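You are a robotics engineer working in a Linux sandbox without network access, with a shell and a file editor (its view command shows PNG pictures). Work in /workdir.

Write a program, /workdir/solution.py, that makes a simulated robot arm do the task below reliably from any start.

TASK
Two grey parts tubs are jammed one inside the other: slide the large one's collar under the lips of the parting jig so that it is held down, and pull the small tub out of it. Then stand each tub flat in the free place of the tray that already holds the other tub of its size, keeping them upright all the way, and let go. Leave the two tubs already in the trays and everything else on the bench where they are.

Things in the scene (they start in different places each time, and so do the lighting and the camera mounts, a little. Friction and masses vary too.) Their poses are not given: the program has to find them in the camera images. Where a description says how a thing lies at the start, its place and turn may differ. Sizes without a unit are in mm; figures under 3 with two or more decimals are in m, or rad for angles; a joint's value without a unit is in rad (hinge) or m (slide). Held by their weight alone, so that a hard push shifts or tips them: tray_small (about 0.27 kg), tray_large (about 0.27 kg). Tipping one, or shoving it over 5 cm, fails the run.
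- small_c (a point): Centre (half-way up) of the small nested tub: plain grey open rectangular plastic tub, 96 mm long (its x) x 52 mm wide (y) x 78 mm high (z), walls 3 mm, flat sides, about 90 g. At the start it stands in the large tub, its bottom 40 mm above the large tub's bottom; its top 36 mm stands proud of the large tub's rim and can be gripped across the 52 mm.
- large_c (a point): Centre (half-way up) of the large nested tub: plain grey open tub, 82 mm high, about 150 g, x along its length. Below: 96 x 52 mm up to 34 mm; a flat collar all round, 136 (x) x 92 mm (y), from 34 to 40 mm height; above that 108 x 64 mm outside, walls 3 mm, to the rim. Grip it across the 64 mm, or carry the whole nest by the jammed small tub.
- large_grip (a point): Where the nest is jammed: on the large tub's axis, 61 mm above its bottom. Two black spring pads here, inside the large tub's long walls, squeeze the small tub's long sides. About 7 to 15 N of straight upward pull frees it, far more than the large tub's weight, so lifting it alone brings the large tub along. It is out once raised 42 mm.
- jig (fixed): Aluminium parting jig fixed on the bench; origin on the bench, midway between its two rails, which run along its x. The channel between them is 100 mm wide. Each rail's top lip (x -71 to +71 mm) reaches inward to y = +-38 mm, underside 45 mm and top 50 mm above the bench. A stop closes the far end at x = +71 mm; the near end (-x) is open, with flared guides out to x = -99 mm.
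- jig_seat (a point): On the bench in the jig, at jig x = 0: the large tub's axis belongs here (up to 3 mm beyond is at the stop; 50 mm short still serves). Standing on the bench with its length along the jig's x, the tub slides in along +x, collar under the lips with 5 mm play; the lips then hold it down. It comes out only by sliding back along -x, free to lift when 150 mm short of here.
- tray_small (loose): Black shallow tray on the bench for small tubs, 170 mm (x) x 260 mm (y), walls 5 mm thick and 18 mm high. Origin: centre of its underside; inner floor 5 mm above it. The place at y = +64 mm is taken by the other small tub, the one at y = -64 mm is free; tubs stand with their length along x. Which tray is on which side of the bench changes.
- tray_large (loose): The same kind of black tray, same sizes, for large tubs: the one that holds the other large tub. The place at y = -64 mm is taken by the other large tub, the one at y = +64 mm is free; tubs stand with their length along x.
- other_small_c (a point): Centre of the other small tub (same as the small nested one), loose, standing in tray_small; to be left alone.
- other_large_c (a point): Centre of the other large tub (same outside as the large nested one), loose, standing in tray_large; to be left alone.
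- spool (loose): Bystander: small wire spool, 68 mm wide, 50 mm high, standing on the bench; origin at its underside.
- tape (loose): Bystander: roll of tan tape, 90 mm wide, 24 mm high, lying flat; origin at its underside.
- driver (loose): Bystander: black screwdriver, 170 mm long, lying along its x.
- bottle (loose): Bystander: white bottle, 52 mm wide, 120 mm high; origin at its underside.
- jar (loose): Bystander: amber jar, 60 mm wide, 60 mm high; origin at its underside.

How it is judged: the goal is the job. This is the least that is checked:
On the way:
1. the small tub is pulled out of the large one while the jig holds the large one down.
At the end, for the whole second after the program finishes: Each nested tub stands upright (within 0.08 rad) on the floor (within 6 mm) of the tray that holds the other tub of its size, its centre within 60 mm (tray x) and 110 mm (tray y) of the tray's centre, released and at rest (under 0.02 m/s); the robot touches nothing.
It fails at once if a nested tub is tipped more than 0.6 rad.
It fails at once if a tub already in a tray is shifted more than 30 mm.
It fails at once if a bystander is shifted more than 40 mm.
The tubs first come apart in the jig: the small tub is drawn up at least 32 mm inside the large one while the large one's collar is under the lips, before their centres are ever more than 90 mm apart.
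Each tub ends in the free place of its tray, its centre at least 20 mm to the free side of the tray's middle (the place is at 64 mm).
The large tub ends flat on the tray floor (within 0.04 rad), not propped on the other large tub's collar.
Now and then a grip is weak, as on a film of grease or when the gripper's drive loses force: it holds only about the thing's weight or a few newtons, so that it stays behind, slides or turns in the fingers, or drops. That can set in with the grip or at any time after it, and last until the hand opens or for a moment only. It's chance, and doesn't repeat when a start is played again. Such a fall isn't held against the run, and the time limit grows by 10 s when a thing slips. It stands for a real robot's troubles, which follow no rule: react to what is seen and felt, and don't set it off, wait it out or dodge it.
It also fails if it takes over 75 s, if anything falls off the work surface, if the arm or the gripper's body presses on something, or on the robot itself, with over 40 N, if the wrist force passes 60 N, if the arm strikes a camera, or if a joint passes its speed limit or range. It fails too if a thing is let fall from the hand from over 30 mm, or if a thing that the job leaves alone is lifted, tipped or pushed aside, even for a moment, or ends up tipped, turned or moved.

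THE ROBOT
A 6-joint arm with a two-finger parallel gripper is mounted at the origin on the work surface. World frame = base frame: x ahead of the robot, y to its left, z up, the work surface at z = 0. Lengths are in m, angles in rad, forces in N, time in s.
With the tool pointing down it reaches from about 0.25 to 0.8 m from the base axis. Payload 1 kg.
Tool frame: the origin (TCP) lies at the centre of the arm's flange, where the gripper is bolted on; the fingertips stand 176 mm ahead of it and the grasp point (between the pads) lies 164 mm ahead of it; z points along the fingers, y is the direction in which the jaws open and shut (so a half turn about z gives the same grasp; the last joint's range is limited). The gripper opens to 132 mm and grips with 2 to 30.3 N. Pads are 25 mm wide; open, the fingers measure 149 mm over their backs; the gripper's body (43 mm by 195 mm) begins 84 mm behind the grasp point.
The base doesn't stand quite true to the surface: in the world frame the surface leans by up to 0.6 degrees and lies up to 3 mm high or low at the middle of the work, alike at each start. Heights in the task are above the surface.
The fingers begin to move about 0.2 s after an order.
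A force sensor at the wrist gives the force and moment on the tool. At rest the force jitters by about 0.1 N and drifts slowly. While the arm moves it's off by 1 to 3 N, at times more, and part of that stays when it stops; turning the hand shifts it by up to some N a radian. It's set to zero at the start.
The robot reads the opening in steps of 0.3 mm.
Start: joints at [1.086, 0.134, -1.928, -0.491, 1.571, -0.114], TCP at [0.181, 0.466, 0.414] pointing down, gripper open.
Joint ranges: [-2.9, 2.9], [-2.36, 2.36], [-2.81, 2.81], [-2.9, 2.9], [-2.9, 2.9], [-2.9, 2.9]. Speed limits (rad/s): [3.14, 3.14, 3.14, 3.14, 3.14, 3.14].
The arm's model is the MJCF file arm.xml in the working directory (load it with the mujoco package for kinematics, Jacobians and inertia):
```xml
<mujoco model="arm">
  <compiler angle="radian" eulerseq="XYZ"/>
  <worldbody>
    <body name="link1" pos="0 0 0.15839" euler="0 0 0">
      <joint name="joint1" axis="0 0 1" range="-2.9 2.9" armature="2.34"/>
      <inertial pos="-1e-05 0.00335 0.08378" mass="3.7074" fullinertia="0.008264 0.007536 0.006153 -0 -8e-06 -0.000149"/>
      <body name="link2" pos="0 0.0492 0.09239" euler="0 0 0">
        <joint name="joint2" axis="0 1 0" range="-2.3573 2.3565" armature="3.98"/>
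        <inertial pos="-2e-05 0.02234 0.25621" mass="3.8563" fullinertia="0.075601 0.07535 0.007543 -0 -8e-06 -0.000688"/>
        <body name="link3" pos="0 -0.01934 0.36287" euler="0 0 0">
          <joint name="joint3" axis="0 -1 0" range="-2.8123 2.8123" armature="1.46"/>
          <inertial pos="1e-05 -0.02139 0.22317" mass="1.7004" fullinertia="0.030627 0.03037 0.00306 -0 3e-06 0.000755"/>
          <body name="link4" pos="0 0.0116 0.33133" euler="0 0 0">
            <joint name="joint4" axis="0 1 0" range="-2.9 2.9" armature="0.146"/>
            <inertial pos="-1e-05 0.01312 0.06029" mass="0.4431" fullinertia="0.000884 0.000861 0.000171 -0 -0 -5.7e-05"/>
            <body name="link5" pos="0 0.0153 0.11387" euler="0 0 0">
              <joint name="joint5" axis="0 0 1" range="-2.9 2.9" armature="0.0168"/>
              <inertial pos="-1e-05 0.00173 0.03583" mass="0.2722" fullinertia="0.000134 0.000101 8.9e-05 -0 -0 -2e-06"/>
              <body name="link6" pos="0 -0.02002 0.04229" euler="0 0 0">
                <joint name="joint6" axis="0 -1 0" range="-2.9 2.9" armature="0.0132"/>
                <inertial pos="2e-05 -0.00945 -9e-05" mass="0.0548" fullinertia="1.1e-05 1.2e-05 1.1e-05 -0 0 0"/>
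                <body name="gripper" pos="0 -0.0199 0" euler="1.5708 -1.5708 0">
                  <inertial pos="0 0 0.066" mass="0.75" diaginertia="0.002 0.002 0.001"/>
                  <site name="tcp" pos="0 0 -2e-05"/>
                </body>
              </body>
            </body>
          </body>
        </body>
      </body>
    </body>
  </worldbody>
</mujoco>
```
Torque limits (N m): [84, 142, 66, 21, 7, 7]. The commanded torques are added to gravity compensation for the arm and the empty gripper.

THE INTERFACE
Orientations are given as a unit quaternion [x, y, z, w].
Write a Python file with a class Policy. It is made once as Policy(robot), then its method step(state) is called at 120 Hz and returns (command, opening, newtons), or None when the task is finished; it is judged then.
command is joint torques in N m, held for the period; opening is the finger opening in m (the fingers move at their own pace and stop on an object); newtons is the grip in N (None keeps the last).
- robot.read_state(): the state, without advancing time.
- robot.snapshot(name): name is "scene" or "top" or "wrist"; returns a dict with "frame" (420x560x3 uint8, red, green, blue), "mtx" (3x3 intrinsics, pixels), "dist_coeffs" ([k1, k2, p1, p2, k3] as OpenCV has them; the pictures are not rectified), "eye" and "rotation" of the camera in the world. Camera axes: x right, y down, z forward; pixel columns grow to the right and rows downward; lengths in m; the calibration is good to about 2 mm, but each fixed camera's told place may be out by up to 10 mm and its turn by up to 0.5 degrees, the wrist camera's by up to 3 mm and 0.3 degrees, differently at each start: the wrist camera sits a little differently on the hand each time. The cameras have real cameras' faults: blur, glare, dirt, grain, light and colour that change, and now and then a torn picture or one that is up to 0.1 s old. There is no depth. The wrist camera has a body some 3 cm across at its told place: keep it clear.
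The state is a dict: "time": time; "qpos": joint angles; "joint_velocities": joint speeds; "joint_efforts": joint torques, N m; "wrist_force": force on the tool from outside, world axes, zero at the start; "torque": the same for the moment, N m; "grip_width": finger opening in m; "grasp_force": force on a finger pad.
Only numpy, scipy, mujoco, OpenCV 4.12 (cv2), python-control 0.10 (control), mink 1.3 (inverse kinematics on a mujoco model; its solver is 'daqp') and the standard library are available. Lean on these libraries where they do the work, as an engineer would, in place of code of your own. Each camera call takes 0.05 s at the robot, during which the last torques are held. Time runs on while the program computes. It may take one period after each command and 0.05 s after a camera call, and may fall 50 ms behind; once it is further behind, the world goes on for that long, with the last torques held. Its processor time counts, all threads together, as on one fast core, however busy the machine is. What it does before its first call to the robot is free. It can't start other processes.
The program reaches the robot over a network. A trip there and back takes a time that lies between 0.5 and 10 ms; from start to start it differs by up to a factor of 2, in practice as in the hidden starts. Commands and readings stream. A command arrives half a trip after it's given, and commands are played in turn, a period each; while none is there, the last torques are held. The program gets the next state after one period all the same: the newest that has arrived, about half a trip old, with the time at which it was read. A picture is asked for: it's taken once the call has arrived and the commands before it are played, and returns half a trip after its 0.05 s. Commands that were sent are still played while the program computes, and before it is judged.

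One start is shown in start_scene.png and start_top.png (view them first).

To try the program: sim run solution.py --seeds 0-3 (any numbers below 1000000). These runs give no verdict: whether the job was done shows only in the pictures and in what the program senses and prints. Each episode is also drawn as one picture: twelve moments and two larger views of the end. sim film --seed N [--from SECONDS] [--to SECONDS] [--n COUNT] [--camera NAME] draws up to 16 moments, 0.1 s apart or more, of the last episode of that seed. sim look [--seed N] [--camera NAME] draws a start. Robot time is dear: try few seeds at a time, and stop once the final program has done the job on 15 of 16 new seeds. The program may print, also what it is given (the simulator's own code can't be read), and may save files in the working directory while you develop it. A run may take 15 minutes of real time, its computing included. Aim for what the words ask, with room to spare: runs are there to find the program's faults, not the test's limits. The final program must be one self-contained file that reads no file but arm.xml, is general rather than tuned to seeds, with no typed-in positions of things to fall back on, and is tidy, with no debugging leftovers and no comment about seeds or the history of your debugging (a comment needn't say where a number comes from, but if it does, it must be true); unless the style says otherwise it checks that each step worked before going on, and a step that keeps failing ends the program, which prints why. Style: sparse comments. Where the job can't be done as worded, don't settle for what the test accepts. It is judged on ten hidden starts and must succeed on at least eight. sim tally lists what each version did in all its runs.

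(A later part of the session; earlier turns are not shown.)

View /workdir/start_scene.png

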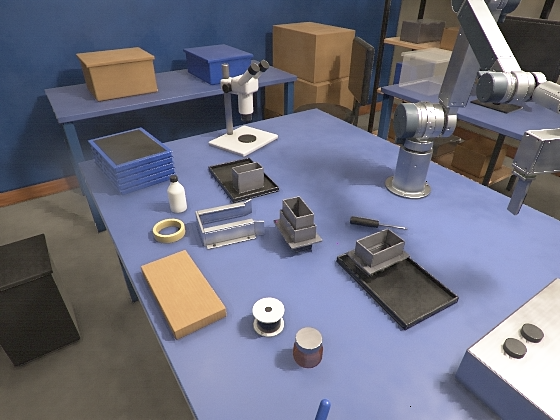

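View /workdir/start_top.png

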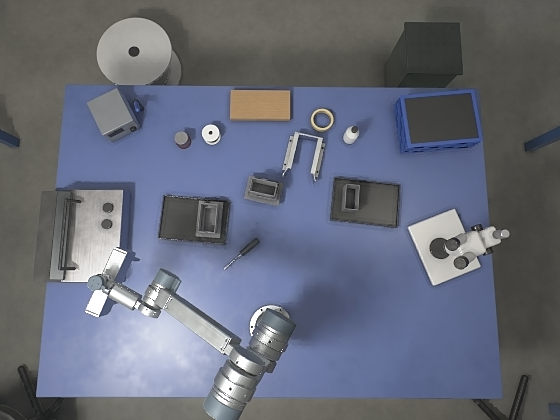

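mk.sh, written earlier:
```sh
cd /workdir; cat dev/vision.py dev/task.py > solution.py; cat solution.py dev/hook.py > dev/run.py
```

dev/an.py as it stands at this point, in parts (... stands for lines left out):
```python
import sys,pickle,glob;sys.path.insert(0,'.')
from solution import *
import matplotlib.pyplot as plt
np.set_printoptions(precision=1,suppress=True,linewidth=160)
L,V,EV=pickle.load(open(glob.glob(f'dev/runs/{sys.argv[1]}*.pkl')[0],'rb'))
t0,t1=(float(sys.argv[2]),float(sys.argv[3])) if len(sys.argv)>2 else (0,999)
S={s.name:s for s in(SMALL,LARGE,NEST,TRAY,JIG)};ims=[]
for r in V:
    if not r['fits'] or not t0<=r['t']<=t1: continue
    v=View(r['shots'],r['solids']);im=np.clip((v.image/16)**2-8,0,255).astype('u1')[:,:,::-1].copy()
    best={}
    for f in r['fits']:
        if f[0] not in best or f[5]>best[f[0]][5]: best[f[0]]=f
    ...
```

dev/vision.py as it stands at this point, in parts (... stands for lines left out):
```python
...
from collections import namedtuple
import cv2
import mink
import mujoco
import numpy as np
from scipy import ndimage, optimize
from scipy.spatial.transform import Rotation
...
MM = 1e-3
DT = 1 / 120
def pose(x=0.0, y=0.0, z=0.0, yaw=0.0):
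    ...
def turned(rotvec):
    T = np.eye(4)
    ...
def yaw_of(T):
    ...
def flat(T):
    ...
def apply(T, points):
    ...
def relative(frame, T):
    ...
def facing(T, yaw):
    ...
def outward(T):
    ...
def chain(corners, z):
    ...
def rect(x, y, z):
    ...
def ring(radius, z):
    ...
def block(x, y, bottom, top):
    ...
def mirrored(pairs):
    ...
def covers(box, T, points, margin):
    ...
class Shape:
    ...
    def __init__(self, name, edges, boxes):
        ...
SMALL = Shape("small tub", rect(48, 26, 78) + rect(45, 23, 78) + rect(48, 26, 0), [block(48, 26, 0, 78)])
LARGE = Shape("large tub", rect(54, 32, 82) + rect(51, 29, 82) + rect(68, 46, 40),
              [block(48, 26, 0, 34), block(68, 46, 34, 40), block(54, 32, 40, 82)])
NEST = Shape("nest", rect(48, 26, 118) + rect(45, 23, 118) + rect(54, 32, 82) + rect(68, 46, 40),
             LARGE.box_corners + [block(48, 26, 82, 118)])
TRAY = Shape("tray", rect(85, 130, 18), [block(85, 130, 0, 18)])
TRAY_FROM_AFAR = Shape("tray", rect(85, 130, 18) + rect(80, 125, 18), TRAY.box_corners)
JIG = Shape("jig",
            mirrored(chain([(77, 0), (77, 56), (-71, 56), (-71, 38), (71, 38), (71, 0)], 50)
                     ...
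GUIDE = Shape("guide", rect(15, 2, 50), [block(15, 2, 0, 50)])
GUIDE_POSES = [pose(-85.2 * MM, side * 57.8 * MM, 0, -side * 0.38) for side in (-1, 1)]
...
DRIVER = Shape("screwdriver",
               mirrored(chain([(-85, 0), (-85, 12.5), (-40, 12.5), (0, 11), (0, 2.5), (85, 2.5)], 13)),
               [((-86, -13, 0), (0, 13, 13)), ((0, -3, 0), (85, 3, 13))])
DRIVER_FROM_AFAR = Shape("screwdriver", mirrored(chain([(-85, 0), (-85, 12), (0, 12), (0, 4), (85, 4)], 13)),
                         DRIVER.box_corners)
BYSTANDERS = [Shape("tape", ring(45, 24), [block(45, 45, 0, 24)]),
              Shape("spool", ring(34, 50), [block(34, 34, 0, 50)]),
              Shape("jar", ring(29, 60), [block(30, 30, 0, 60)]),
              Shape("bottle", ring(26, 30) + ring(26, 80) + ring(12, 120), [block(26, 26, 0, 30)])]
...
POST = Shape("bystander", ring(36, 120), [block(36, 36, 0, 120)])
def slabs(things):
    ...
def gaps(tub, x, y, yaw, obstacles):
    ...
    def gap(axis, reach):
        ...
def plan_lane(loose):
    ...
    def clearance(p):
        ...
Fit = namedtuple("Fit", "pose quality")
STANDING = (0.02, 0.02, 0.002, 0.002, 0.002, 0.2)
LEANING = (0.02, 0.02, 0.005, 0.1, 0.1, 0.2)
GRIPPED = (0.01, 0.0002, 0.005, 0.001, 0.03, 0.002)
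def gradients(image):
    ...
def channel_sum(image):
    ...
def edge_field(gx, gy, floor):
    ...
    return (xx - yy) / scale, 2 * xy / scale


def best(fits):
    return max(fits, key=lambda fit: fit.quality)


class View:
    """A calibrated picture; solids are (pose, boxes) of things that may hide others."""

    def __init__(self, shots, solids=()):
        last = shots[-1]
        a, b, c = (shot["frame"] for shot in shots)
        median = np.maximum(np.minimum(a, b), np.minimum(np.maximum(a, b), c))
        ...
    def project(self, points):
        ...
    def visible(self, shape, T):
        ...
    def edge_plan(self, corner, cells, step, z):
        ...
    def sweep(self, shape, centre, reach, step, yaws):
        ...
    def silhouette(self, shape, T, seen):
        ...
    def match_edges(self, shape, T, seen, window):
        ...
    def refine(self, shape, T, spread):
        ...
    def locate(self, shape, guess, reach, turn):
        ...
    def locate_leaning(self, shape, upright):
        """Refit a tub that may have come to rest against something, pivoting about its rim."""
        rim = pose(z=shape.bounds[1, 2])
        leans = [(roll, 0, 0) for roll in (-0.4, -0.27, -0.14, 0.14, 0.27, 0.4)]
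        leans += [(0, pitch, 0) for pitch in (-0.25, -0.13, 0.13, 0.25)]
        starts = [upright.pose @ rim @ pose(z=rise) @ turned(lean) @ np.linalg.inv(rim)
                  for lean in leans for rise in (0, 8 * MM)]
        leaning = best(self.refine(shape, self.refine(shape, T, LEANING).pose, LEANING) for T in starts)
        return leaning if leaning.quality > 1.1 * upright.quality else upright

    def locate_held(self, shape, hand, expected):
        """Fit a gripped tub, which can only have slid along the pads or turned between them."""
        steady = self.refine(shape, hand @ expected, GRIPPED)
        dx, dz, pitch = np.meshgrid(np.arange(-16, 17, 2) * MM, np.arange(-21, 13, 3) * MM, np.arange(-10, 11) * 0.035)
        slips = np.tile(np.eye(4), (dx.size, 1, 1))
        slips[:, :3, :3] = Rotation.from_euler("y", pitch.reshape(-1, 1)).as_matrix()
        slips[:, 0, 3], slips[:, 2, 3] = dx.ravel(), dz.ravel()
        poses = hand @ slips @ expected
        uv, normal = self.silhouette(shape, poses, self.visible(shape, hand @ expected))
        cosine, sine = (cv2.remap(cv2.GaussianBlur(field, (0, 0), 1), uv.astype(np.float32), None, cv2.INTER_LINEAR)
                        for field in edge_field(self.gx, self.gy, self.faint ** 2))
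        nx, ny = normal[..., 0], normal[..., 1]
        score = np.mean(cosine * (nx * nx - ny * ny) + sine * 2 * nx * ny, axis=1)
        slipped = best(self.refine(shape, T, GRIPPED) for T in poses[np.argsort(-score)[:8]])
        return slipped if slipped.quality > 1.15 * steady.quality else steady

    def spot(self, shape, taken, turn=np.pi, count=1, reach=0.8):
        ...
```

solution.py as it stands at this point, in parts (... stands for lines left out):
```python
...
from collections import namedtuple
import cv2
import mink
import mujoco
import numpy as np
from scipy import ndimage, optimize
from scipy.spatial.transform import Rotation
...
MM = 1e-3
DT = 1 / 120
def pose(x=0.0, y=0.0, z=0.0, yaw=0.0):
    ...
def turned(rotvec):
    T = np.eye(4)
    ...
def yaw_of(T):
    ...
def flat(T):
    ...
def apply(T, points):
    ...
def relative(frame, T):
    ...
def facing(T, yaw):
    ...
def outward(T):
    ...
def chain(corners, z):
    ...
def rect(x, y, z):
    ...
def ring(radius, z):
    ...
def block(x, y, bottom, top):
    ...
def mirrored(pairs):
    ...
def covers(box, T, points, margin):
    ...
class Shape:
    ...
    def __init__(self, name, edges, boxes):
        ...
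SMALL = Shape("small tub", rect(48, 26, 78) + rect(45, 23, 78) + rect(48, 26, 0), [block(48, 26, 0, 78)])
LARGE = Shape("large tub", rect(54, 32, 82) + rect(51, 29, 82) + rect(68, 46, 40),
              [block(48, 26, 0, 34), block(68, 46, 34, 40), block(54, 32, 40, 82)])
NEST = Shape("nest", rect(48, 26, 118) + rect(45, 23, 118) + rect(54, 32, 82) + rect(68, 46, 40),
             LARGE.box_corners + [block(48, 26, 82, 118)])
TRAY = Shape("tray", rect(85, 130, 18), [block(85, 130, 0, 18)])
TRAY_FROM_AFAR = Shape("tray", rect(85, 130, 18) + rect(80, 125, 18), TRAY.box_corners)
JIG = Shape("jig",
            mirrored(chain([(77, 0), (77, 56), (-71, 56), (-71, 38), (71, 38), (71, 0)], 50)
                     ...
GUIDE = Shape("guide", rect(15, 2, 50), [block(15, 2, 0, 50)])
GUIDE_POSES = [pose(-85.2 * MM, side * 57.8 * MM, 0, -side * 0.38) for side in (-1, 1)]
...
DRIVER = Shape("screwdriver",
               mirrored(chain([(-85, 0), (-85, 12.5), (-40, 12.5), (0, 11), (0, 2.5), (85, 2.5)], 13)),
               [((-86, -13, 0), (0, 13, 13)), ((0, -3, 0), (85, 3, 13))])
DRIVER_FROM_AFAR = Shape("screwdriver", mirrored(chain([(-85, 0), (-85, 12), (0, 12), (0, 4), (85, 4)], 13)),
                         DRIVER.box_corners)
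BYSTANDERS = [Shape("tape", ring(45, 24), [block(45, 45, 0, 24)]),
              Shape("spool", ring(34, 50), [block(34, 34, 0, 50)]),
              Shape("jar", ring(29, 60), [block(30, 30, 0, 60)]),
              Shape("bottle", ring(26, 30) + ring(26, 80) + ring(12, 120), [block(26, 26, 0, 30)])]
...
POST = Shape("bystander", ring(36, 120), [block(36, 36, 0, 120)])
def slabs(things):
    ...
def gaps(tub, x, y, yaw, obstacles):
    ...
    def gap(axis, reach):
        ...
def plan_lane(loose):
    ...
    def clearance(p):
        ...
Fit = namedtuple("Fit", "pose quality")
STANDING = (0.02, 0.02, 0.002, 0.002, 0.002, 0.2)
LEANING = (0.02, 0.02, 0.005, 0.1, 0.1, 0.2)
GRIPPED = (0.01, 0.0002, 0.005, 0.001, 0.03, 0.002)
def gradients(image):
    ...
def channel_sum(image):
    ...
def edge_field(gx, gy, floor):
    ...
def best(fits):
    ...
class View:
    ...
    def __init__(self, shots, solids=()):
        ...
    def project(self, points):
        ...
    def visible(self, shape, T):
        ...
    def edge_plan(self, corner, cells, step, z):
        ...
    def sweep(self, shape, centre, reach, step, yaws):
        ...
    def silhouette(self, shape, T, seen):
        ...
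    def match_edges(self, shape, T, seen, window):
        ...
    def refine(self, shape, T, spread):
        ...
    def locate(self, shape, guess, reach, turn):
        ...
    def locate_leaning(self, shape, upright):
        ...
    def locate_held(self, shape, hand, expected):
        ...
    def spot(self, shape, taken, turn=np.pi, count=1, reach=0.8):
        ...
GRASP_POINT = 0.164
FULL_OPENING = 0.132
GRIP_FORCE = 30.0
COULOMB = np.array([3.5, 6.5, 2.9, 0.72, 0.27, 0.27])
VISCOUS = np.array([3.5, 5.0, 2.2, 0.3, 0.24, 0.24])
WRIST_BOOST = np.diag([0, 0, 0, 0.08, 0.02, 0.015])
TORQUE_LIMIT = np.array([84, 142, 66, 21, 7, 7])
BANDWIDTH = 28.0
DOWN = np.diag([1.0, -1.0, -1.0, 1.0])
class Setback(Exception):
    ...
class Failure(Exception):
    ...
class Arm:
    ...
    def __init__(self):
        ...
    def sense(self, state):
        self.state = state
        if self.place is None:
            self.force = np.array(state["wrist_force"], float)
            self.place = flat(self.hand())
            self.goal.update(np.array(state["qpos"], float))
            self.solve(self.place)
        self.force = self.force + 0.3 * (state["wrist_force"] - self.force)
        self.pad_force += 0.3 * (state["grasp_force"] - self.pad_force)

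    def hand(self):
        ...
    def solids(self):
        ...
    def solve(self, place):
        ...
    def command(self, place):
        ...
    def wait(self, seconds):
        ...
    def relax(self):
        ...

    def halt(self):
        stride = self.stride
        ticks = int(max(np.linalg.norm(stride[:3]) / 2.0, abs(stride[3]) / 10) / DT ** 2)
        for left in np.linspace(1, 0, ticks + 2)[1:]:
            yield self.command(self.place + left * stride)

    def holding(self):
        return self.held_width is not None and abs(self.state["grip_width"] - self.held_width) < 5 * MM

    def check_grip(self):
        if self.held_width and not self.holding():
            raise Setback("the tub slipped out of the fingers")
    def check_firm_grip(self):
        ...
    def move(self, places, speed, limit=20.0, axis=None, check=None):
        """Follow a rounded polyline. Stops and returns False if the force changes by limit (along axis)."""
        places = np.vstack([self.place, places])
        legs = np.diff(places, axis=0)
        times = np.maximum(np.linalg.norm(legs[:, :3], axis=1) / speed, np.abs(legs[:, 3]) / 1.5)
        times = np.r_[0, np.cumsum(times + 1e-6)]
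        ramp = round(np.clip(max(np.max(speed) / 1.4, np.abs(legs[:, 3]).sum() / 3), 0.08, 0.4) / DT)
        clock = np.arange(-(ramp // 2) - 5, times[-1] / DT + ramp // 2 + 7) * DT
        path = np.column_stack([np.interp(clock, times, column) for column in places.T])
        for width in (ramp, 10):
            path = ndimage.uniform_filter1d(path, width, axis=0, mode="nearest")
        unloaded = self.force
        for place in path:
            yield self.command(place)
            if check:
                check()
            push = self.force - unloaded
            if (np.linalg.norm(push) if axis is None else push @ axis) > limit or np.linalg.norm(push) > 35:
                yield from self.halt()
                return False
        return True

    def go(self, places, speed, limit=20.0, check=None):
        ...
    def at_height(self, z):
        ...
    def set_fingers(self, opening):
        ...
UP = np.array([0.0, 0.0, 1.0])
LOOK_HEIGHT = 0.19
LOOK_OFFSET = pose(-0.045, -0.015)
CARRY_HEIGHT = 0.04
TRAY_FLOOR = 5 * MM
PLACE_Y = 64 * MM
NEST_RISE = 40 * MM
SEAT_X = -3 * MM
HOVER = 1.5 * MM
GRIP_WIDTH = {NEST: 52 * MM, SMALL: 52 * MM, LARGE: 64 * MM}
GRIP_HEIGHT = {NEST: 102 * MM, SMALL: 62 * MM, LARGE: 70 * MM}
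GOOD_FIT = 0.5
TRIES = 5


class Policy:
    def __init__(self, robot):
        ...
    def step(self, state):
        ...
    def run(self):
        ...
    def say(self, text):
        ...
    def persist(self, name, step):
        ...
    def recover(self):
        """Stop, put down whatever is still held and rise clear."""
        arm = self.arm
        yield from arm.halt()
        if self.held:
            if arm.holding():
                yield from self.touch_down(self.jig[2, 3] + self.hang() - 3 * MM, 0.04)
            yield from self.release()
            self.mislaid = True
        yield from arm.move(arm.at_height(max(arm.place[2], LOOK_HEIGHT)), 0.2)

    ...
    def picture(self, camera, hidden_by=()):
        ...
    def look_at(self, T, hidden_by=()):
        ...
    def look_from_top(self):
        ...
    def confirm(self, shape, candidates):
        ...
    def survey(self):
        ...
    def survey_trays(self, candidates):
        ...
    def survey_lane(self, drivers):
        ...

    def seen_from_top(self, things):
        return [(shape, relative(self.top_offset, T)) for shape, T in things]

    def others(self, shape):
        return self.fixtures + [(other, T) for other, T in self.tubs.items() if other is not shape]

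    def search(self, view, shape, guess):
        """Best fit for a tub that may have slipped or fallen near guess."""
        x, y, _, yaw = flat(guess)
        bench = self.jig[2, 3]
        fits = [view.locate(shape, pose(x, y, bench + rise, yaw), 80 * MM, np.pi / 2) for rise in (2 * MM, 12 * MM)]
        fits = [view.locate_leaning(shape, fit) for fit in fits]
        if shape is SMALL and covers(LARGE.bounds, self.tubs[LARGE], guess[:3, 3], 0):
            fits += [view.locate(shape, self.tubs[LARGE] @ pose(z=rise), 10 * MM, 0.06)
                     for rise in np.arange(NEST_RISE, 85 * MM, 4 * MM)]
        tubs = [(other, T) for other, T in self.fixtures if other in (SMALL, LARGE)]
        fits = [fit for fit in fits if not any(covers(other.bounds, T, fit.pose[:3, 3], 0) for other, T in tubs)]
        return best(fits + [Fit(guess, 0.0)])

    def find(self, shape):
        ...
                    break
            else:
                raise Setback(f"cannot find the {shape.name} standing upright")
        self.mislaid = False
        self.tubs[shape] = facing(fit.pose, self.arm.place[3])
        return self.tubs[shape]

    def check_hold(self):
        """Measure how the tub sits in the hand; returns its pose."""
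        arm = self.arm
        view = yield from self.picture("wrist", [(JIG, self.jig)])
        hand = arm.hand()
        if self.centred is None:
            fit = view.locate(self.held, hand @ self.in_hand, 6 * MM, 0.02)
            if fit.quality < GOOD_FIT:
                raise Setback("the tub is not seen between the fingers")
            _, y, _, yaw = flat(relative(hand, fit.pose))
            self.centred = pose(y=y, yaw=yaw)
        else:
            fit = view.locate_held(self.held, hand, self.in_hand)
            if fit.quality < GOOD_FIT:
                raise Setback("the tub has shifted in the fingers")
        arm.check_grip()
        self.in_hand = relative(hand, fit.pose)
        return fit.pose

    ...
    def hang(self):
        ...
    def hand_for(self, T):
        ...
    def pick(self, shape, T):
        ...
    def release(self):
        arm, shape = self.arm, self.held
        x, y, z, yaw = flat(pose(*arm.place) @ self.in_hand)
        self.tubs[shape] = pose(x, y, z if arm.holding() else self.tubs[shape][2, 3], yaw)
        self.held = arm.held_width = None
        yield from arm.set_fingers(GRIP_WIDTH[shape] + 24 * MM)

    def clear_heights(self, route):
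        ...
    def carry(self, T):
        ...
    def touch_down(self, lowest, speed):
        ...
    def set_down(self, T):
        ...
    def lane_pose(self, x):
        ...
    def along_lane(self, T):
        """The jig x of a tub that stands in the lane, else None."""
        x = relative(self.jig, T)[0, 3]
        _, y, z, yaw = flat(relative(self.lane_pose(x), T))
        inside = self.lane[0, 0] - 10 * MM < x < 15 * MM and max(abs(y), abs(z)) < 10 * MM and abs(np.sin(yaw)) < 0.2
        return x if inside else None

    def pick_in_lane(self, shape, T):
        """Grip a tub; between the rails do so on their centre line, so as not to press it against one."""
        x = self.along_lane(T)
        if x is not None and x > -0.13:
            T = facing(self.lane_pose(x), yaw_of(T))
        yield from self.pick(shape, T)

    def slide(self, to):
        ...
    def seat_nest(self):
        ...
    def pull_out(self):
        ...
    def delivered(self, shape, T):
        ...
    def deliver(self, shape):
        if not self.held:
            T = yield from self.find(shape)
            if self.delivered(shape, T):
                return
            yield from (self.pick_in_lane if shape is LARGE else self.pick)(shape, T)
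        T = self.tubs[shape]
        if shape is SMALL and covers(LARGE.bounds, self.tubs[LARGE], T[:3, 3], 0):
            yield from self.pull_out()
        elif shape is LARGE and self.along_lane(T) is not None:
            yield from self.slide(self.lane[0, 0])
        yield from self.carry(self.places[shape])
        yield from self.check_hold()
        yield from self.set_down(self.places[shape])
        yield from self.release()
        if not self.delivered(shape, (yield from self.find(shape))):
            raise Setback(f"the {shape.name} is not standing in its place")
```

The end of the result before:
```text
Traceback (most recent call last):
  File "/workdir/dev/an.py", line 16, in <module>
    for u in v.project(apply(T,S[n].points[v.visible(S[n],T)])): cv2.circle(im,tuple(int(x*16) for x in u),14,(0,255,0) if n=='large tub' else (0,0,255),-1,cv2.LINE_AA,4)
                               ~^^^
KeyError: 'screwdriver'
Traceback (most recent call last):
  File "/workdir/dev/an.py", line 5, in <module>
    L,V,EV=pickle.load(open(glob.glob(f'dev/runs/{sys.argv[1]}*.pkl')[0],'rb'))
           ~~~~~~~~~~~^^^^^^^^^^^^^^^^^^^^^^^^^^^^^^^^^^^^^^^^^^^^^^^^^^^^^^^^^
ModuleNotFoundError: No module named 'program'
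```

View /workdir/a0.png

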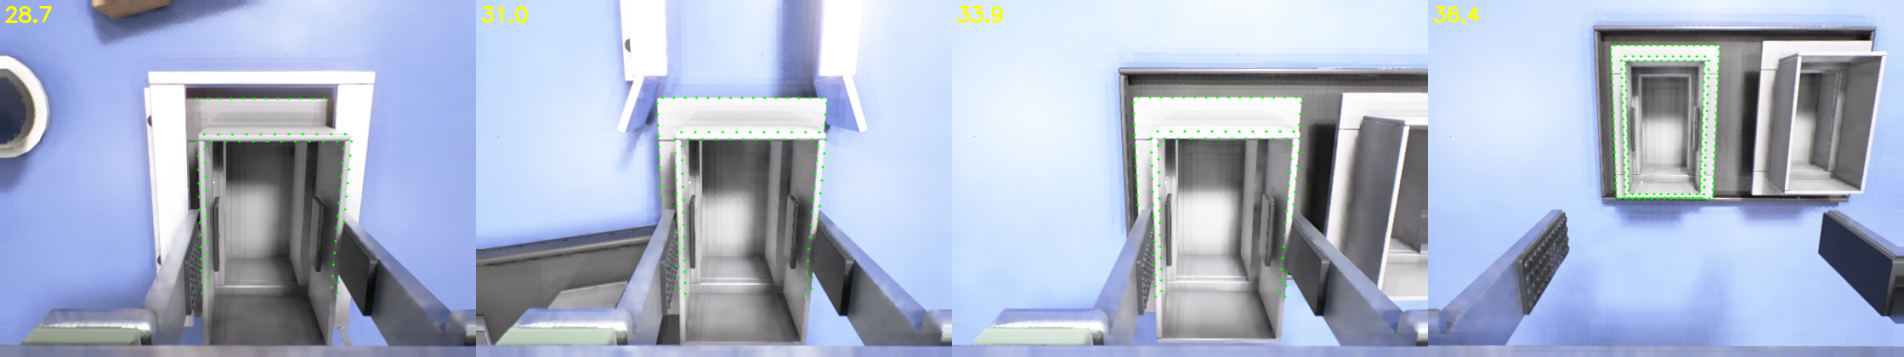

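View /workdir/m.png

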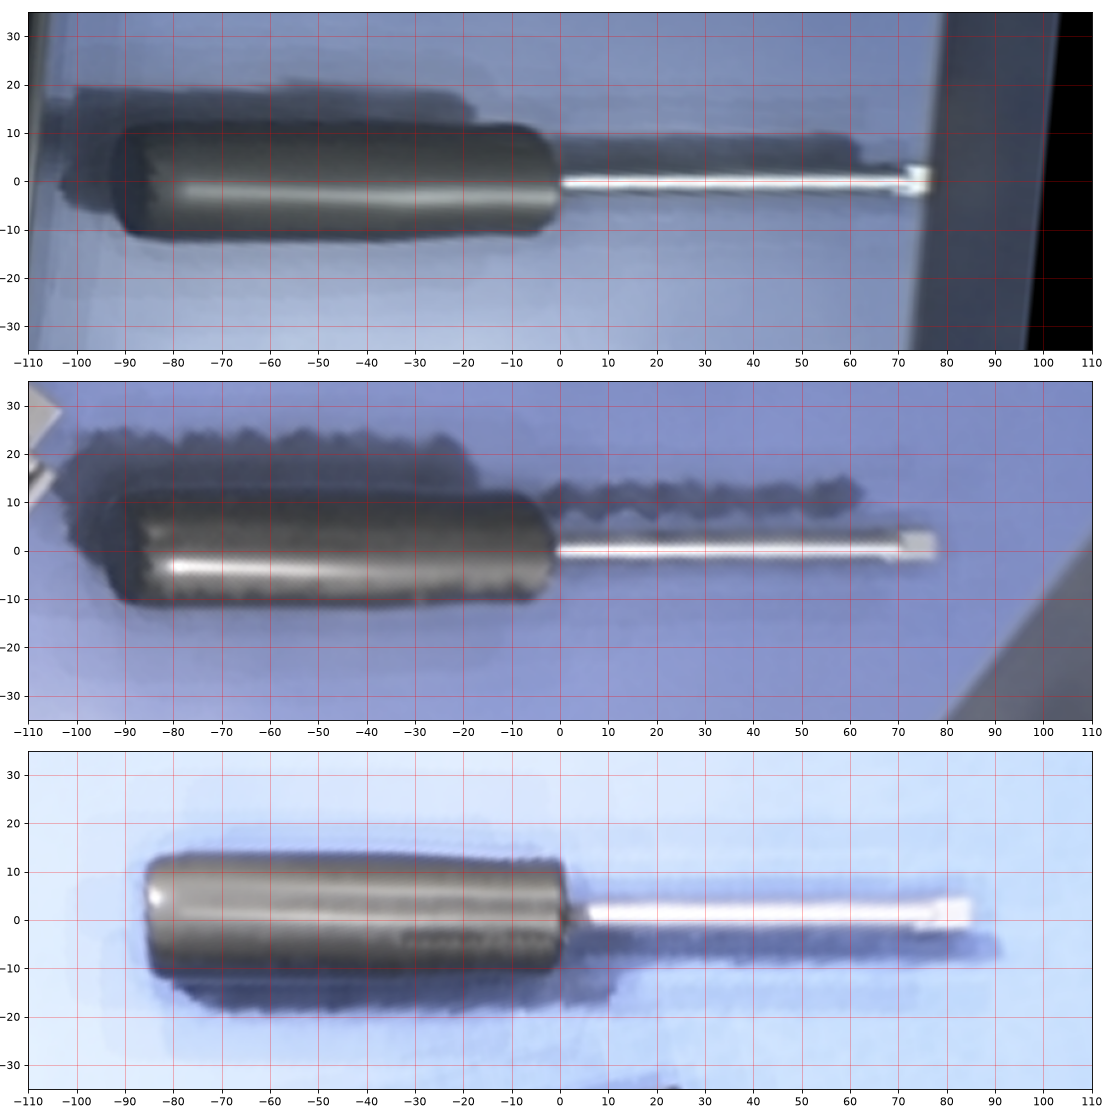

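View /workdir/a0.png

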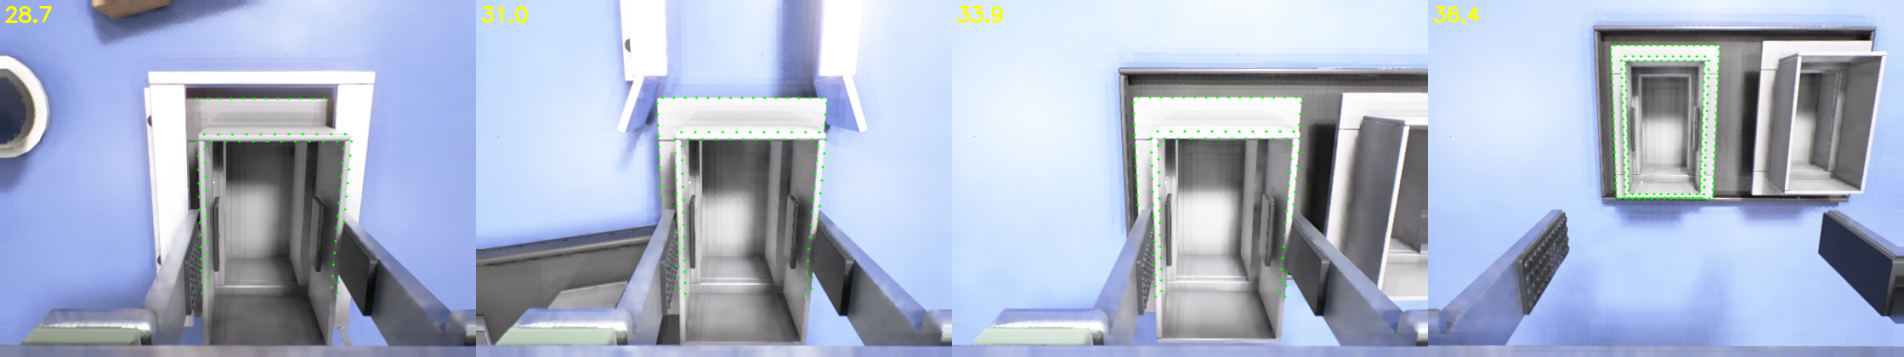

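```bash
cd /workdir; sed -i "s/^from solution import \*/import solution;sys.modules['program']=solution\nfrom solution import */; s/(SMALL,LARGE,NEST,TRAY,JIG)/(SMALL,LARGE,NEST,TRAY,JIG,DRIVER)/" dev/an.py; python dev/an.py 7_ 8 38 >/dev/null; cp m0.png a0.png; cp m.png a.png; python dev/an.py 8_ 25 40; python - <<'E'
import sys,pickle,glob;sys.path.insert(0,'.')
import solution;sys.modules['program']=solution
from solution import *
np.set_printoptions(precision=1,suppress=True,linewidth=160)
L,V,EV=pickle.load(open(glob.glob(f'dev/runs/8_*.pkl')[0],'rb'))
for r in V:
  if 28<r['t']<36:
    for f in r['fits']:print(r['t'],f[3],flat(f[4])*1e3,f[4][2,:2]*1e3,f[5])
E
```

View /workdir/m0.png

View /workdir/m.png

View /workdir/a0.png

```text
 25.4 large tub  q=0.69 n=1 [678.8  54.5   2.8 -59. ] hand [  44.9   16.7 -187.4   21.9] tilt [ 1.6 -0. ]
 27.5 large tub  q=0.72 n=1 [679.3  52.4   2.  -77.1] hand [  0.6   0.  -68.8  -1.1] tilt [ 6.9 -0.1]
 30.0 large tub  q=0.71 n=5 [683.   36.3  16.8 -79.7] hand [  50.1   -1.  -172.9   -2.2] tilt [   8.5 -192. ]
 34.9 large tub  q=0.75 n=5 [675.1  50.1   2.1 -78.1] hand [  36.3   14.3 -187.7    2.5] tilt [ 1.2 -0.1]
 37.7 large tub  q=0.72 n=1 [676.3  52.6   1.8 -76.3] hand [  0.9   0.  -69.   -1. ] tilt [12.  -0.3]
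 39.9 large tub  q=0.70 n=1 [531.2  63.7   2.7 -77.3] hand [  0.2  -0.1 -69.2   0.5] tilt [ 2.2 -0.1]
29.9667 {} [678.5  52.9   1.7 -78.6] [ 1.6 -0.1] 0.6820933100372542
29.9667 {} [678.3  50.2   1.7 -79. ] [1.6 0. ] 0.6521299529840342
29.9667 {} [684.3  51.1  13.1 -84.2] [ 0.2 -1.5] 0.5467109568843955
29.9667 {'locate_leaning': 1} [678.3  50.2   1.7 -79. ] [1.6 0. ] 0.6521299529840342
29.9667 {'locate_leaning': 1} [683.   36.3  16.8 -79.7] [   8.5 -192. ] 0.7131612490719886
34.8917 {} [681.4  38.3  22.9 -75.6] [ 1.3 -2.8] 0.6184525377255075
34.8917 {} [675.1  50.1   2.1 -78.1] [ 1.2 -0.1] 0.7466055981335483
34.8917 {} [682.4  43.8  17.4 -80.1] [ 1.9 -4. ] 0.5865215876635926
34.8917 {'locate_leaning': 1} [675.1  50.1   2.1 -78.1] [ 1.2 -0.1] 0.7466055981335483
34.8917 {'locate_leaning': 1} [682.4  43.8  17.4 -80.1] [ 1.9 -4. ] 0.5865215876635926
```

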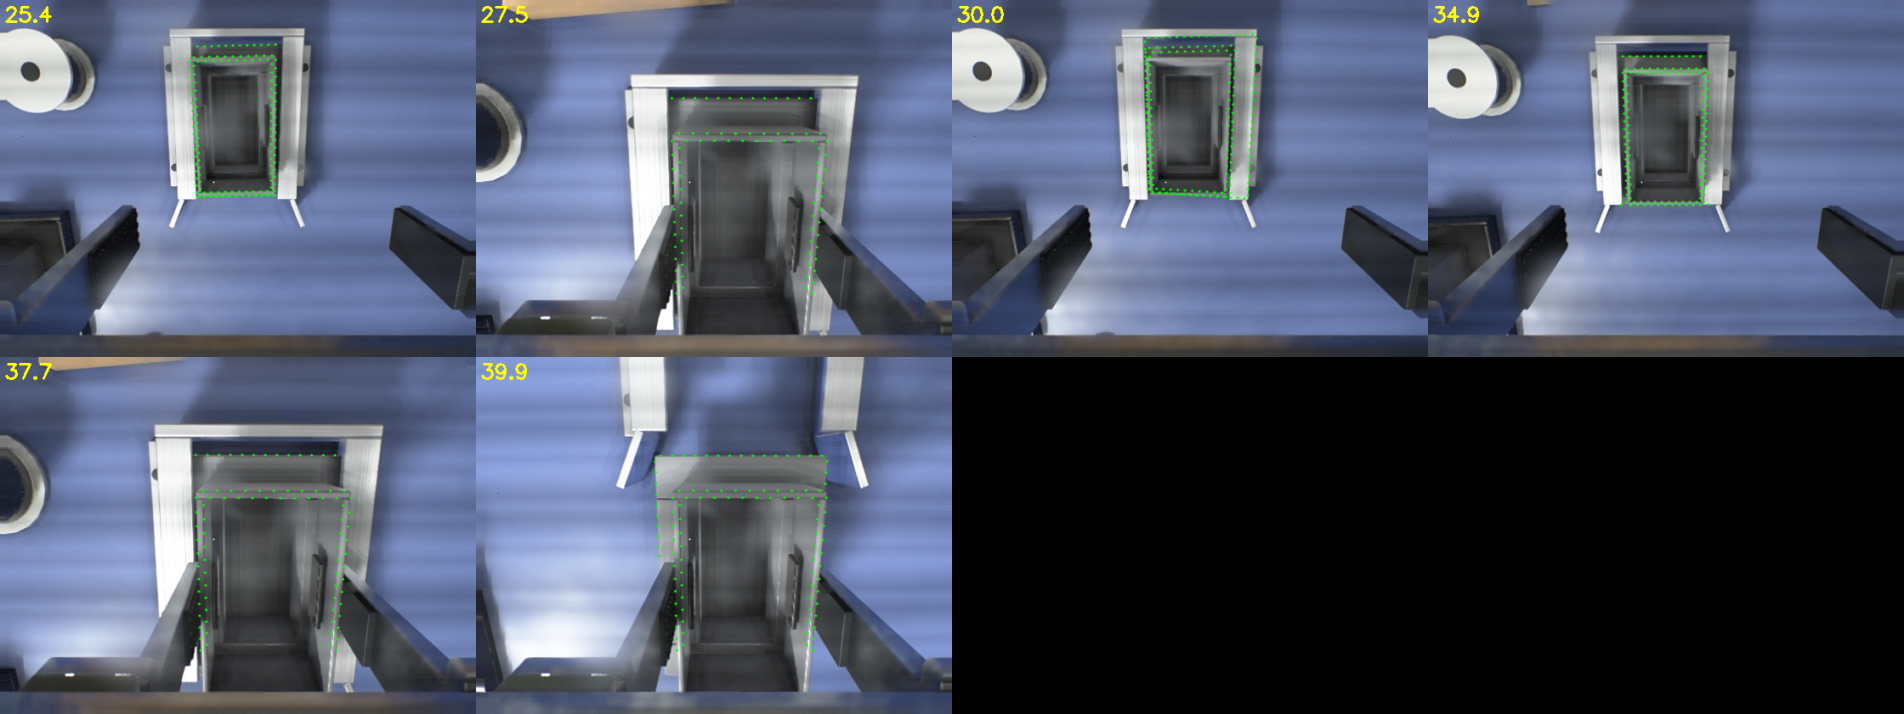

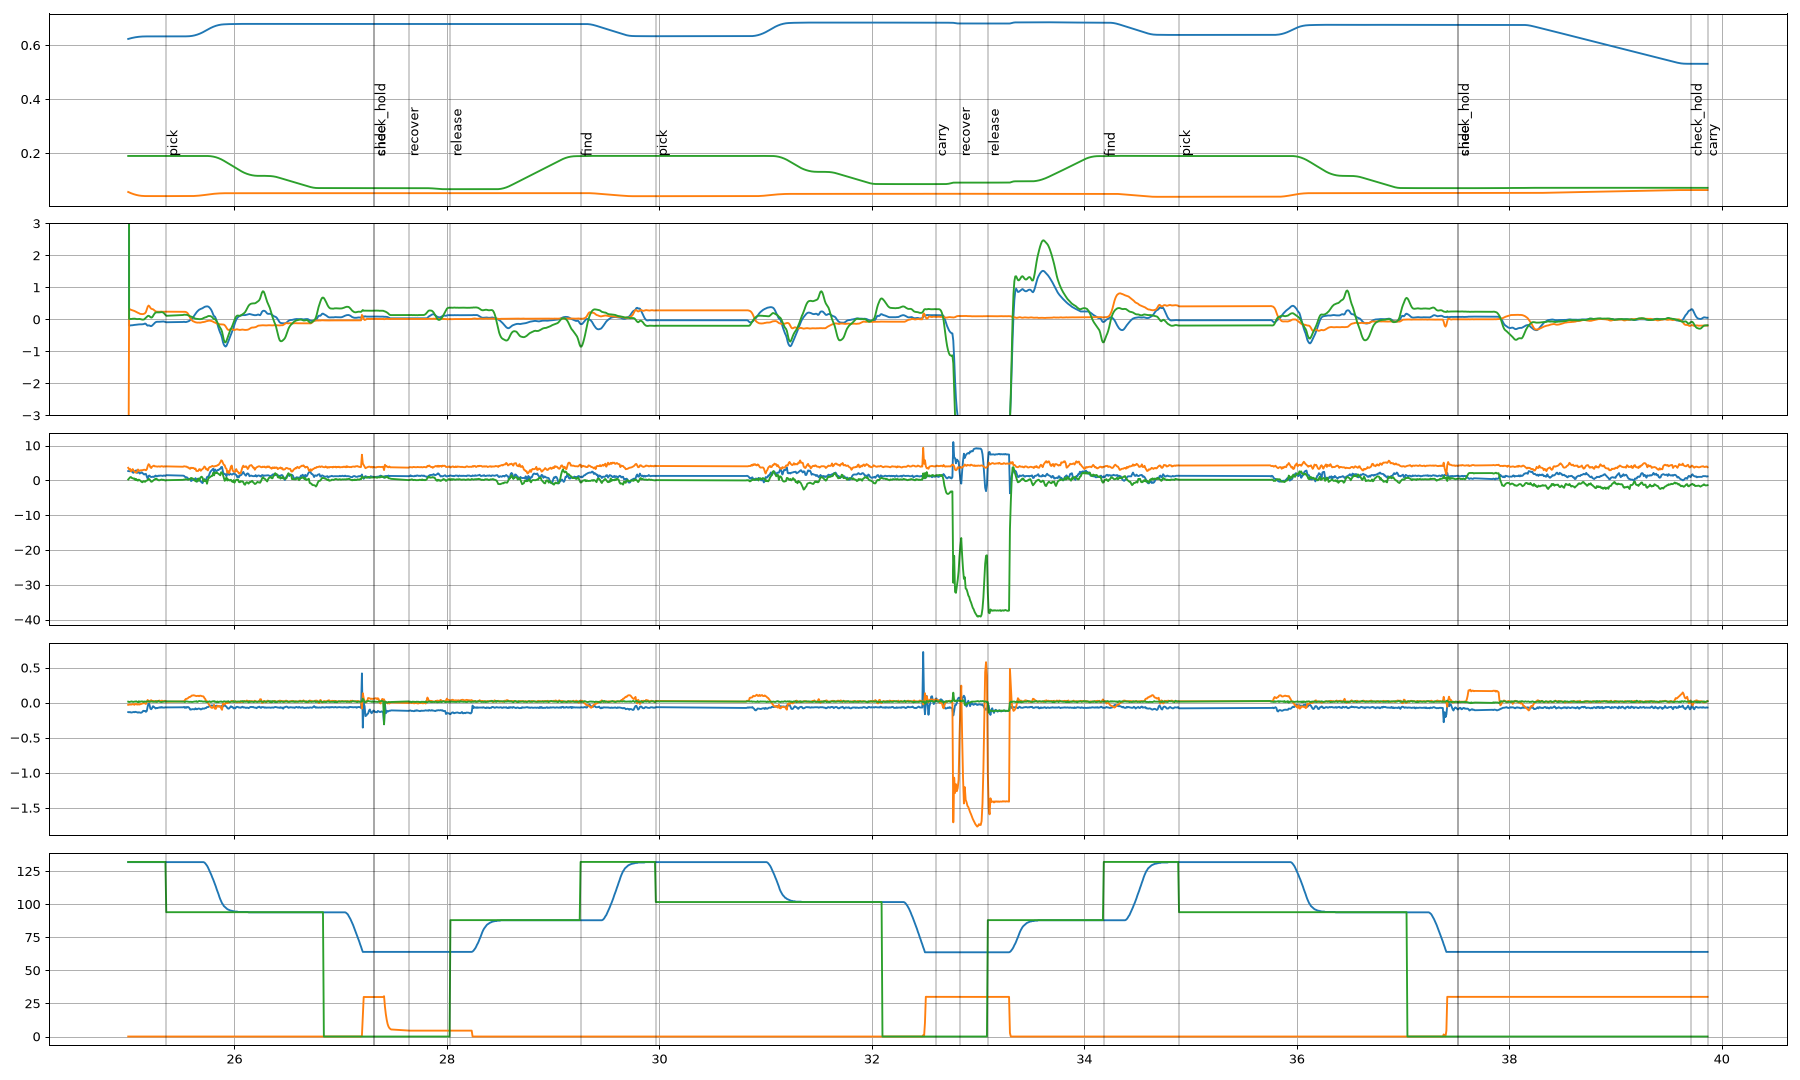

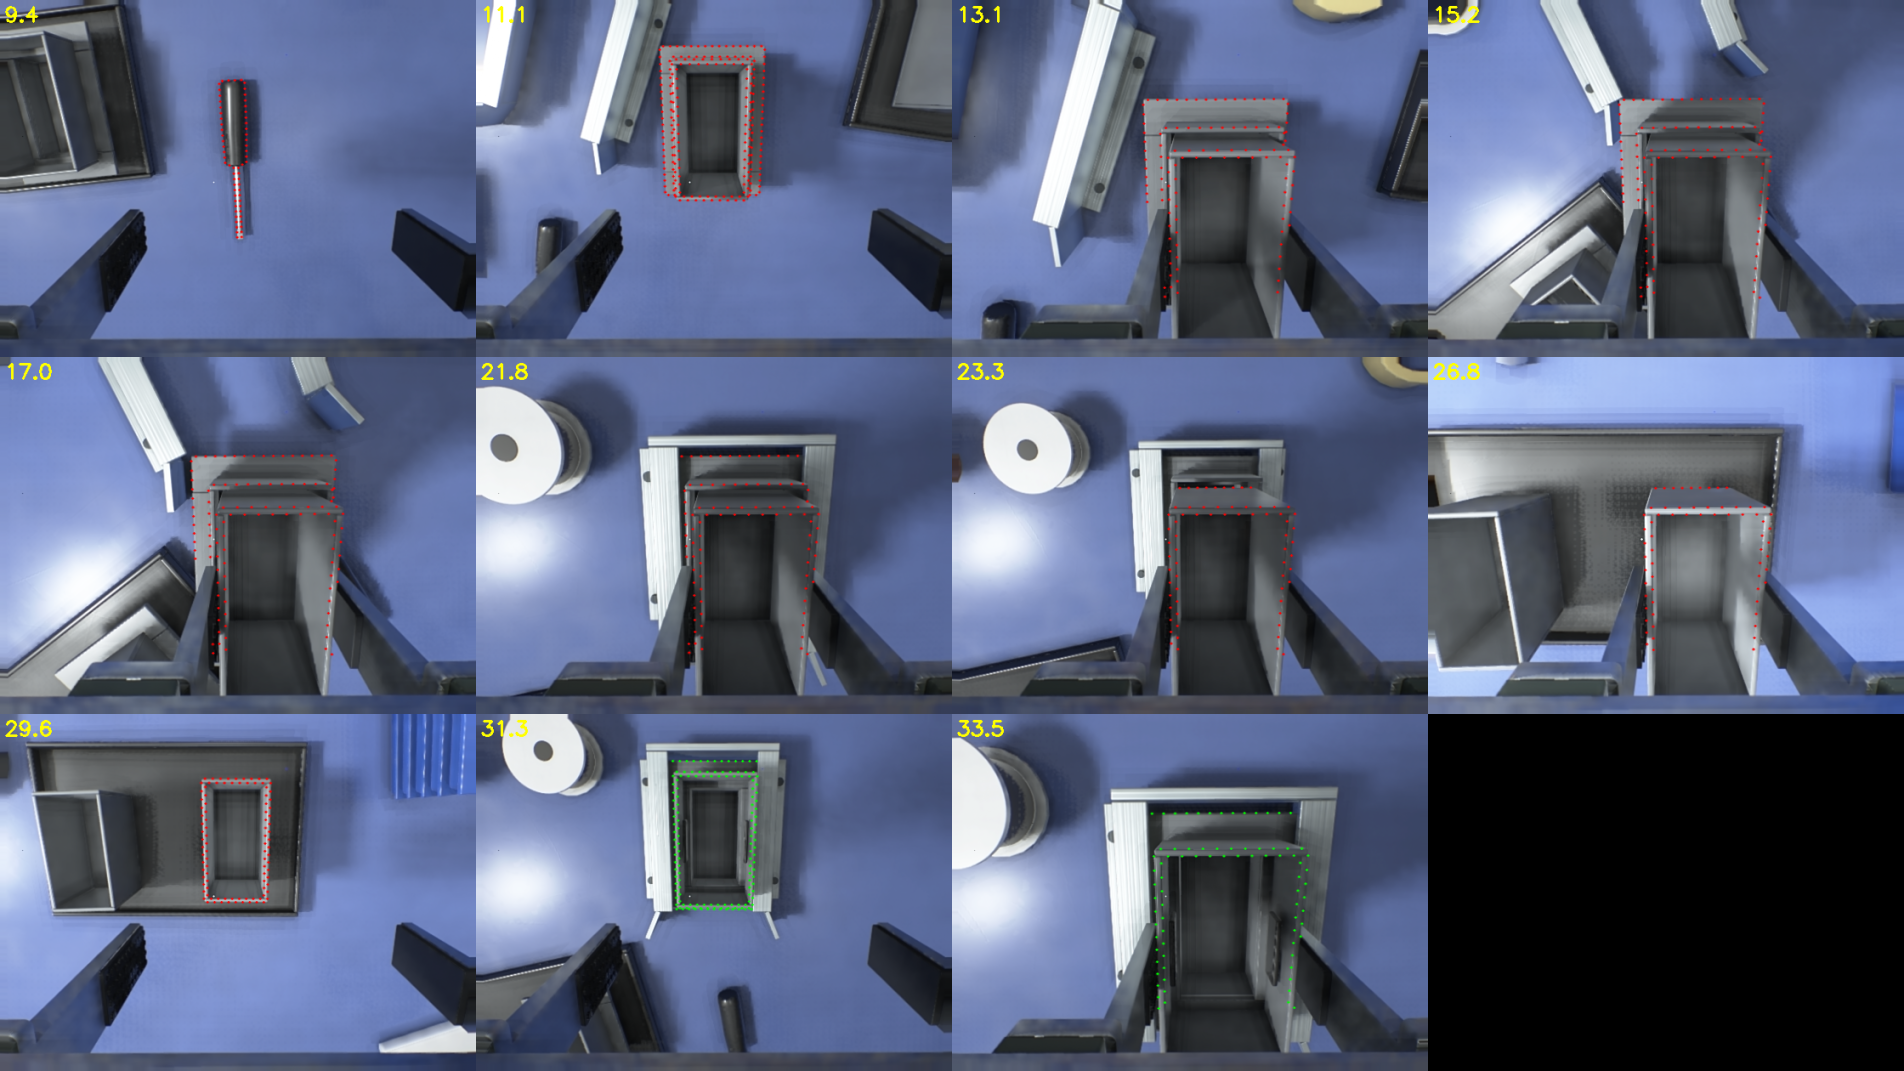

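```bash
cd /workdir; python - <<'E'
s=open('dev/vision.py').read()
s=s.replace('''        leaning = best(self.refine(shape, self.refine(shape, T, LEANING).pose, LEANING) for T in starts)
        return leaning if leaning.quality > 1.1 * upright.quality else upright
''','''        return best(self.refine(shape, self.refine(shape, T, LEANING).pose, LEANING) for T in starts)
''')
s=s.replace("return slipped if slipped.quality > 1.15 * steady.quality else steady","return unless_beaten(steady, slipped)")
s=s.replace('''class View:''','''def unless_beaten(likely, other):
    return other if other.quality > 1.13 * likely.quality else likely


class View:''')
open('dev/vision.py','w').write(s)
s=open('dev/task.py').read()
s=s.replace('''                yield from self.halt()
                return False''','''                self.give_way()
                return False''')
s=s.replace('''    def holding(self):''','''    def give_way(self):
        """Stop pushing: take the hand's present place as the goal."""
        self.place = flat(self.hand())
        self.solve(self.place)
        self.stride, self.velocity, self.integral = np.zeros(4), np.zeros(6), np.zeros(6)

    def holding(self):''')
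s=s.replace('''            self.place = flat(self.hand())
            self.goal.update(np.array(state["qpos"], float))
            self.solve(self.place)
''','''            self.goal.update(np.array(state["qpos"], float))
            self.give_way()
''')
a=s.index("    def search(");b=s.index("    def check_hold")
s=s[:a]+'''    def over_large(self, shape, point):
        return shape is SMALL and covers(SMALL.bounds, self.tubs[LARGE], point, 0)

    def search(self, shape, guess):
        """Look for a tub at guess and, if it may have slipped or fallen, round about."""
        view = yield from self.look_at(guess, self.others(shape))
        fit = view.locate(shape, guess, 15 * MM, 0.15)
        if self.over_large(shape, guess[:3, 3]):
            fit = best([fit] + [view.locate(shape, self.tubs[LARGE] @ pose(z=rise), 10 * MM, 0.06)
                                for rise in np.arange(NEST_RISE, 85 * MM, 4 * MM)])
        if self.mislaid or fit.quality < GOOD_FIT:
            x, y, _, yaw = flat(guess)
            in_channel = (self.along_lane(guess) or -1) > CHANNEL_X
            upright = [view.locate(shape, pose(x, y, self.jig[2, 3] + rise, yaw), 80 * MM, np.pi / 2)
                       for rise in ([0] if in_channel else [2 * MM, 12 * MM])]
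            fit = unless_beaten(fit, best(upright))
            if not in_channel:
                fit = unless_beaten(fit, best(view.locate_leaning(shape, start) for start in upright))
        is_other = any(covers(tub.bounds, T, fit.pose[:3, 3], 0) for tub, T in self.fixtures if tub in (SMALL, LARGE))
        return fit.pose if fit.quality >= GOOD_FIT and not is_other else None

    def find(self, shape):
        """Look for a tub where it was last known to be, and failing that over the whole bench."""
        T = yield from self.search(shape, self.tubs[shape])
        if T is None:
            top = yield from self.look_from_top()
            tubs = [thing for thing in self.others(shape) if thing[0] in (SMALL, LARGE)]
            self.mislaid = True
            T = yield from self.search(shape, self.top_offset @ top.spot(shape, self.seen_from_top(tubs))[0].pose)
        if T is None:
            raise Setback(f"cannot find the {shape.name} standing upright")
        self.mislaid = False
        self.tubs[shape] = facing(T, self.arm.place[3])
        return self.tubs[shape]

'''+s[b:]
s=s.replace('''                yield from self.touch_down(self.jig[2, 3] + self.hang() - 3 * MM, 0.04)
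''','''                floor = self.jig[2, 3] + NEST_RISE * self.over_large(self.held, arm.place)
                yield from self.touch_down(floor + GRIP_HEIGHT[self.held] - 3 * MM, 0.04)
''')
s=s.replace("if shape is SMALL and covers(LARGE.bounds, self.tubs[LARGE], T[:3, 3], 0):\n            yield from self.pull","if self.over_large(shape, T[:3, 3]):\n            yield from self.pull")
s=s.replace("x > -0.13:","x > CHANNEL_X:").replace("SEAT_X = -3 * MM\n","SEAT_X = -3 * MM\nCHANNEL_X = -130 * MM\n")
s=s.replace('''        self.tubs[shape] = pose(x, y, z if arm.holding() else self.tubs[shape][2, 3], yaw)
''','''        self.tubs[shape] = pose(x, y, z if arm.holding() else self.jig[2, 3], yaw)
''')
s=s.replace("in_channel = (self.along_lane(guess) or -1) > CHANNEL_X","in_channel = shape is not SMALL and self.in_channel(guess)")
s=s.replace('''        x = self.along_lane(T)
        if x is not None and x > CHANNEL_X:
            T = facing(self.lane_pose(x), yaw_of(T))
''','''        if self.in_channel(T):
            T = facing(self.lane_pose(self.along_lane(T)), yaw_of(T))
''').replace('''    def pick_in_lane''','''    def in_channel(self, T):
        x = self.along_lane(T)
        return x is not None and x > CHANNEL_X

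    def pick_in_lane''')
open('dev/task.py','w').write(s)
E
cat > dev/fault.py <<'E'


_Hooked=Policy
class Policy(_Hooked):
    # FAULTS: list of (event, held name, delay, kind)
    def step(self,st):
        if not hasattr(self,'todo'): self.todo=list(FAULTS); self.kind=None
        st=dict(st)
        if self.kind=='grease' and st['grasp_force']>0.5: st['grasp_force']=30.0
        r=super().step(st)
        if r is None: return r
        if self.todo and not self.kind and self.held and _EV:
            ev,name,delay,kind=self.todo[0]
            if _EV[-1][1]==ev and self.held.name==name and st['time']>_EV[-1][0]+delay:
                self.kind=kind; self.t0=st['time']; self.todo.pop(0); print('inject',kind,ev,name,round(st['time'],1))
        if self.kind and r[1]>0: self.kind=None
        if self.kind=='drop' and st['time']<self.t0+.2: return r[0],GRIP_WIDTH[self.held]+.004,r[2]
        if self.kind in('grease','weak'): return r[0],r[1],2.0
        return r
E
sh dev/mk.sh
f(){ (cat dev/run.py; echo "FAULTS=$2"; cat dev/fault.py) > dev/f$1.py; }
f 1 "[('pull_out','small tub',0,'grease'),('carry','small tub',1.2,'drop')]"
f 2 "[('carry','nest',.9,'drop'),('pull_out','small tub',0.5,'weak'),('carry','large tub',1.6,'drop')]"
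sim run dev/f1.py --seeds 3,5; sim run dev/f2.py --seeds 4,6
```

```text
seed 3: ran (32.54 s, 3.78 s of it while the program computed)
  peaks (forces smoothed over 0.04 s; joint_speed as a share of its limit): {'wrist_N': 19.01, 'joint_speed': 0.65}
  printed:
    inject grease pull_out small tub 17.0
     17.6 s  delivering the small tub: the grip has gone weak
     23.0 s  delivering the small tub: the small tub slid in the fingers
     27.0 s  delivering the small tub: the way is blocked
     29.1 s  delivering the small tub: the way is blocked
     31.1 s  delivering the small tub: the way is blocked
     31.1 s  giving up: delivering the small tub failed 5 times
    saved 9_17032 weak (np.float64(17.6417), np.float64(17.6667), np.float64(0.0)) lane [-150.    0.    0.] minq 0.5
seed 5: ran (42.69 s, 4.93 s of it while the program computed)
  peaks (forces smoothed over 0.04 s; joint_speed as a share of its limit): {'wrist_N': 12.75, 'joint_speed': 0.4}
  printed:
     11.2 s  seating the nest: the grip has gone weak
    inject grease pull_out small tub 22.2
     22.8 s  delivering the small tub: the grip has gone weak
     27.4 s  delivering the small tub: the fingers missed the small tub
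     31.1 s  delivering the small tub: the way is blocked
     34.8 s  delivering the small tub: the fingers missed the small tub
     40.0 s  delivering the small tub: the small tub slid in the fingers
     41.3 s  giving up: delivering the small tub failed 5 times
    saved 10_17031 weak (np.float64(11.025), np.float64(34.7667), np.float64(0.0)) lane [-150.    0.    0.] minq 0.63
seed 3 drawn, picture: /workdir/pics/film_13_3.png
seed 5 drawn, picture: /workdir/pics/film_13_5.png
2 run
seed 4: ran (67.68 s, 6.01 s of it while the program computed)
  peaks (forces smoothed over 0.04 s; joint_speed as a share of its limit): {'wrist_N': 7.44, 'joint_speed': 0.65}
  printed:
     11.8 s  seating the nest: the grip has gone weak
    inject drop carry nest 17.5
     18.0 s  seating the nest: the tub slipped out of the fingers
     22.7 s  seating the nest: the grip has gone weak
    inject weak pull_out small tub 33.7
     33.7 s  delivering the small tub: the grip has gone weak
     48.5 s  delivering the large tub: the grip has gone weak
    inject drop carry large tub 57.0
     57.5 s  delivering the large tub: the tub slipped out of the fingers
     66.1 s  both tubs stand in their trays
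    saved 12_23169 weak (np.float64(11.5333), np.float64(57.4917), np.float64(0.0)) lane [-150.    0.    0.] minq 0.62
seed 6: ran (51.98 s, 4.12 s of it while the program computed)
  peaks (forces smoothed over 0.04 s; joint_speed as a share of its limit): {'wrist_N': 5.62, 'joint_speed': 0.49}
  printed:
    inject drop carry nest 12.1
     12.5 s  seating the nest: the tub slipped out of the fingers
    inject weak pull_out small tub 23.4
     23.4 s  delivering the small tub: the grip has gone weak
    inject drop carry large tub 41.1
     41.7 s  delivering the large tub: the tub has shifted in the fingers
     50.4 s  both tubs stand in their trays
    saved 11_23167 weak (np.float64(12.2583), np.float64(41.6583), np.float64(0.0)) lane [-150.    0.    0.] minq 0.37
seed 4 drawn, picture: /workdir/pics/film_15_4.png
seed 6 drawn, picture: /workdir/pics/film_15_6.png
2 run
```

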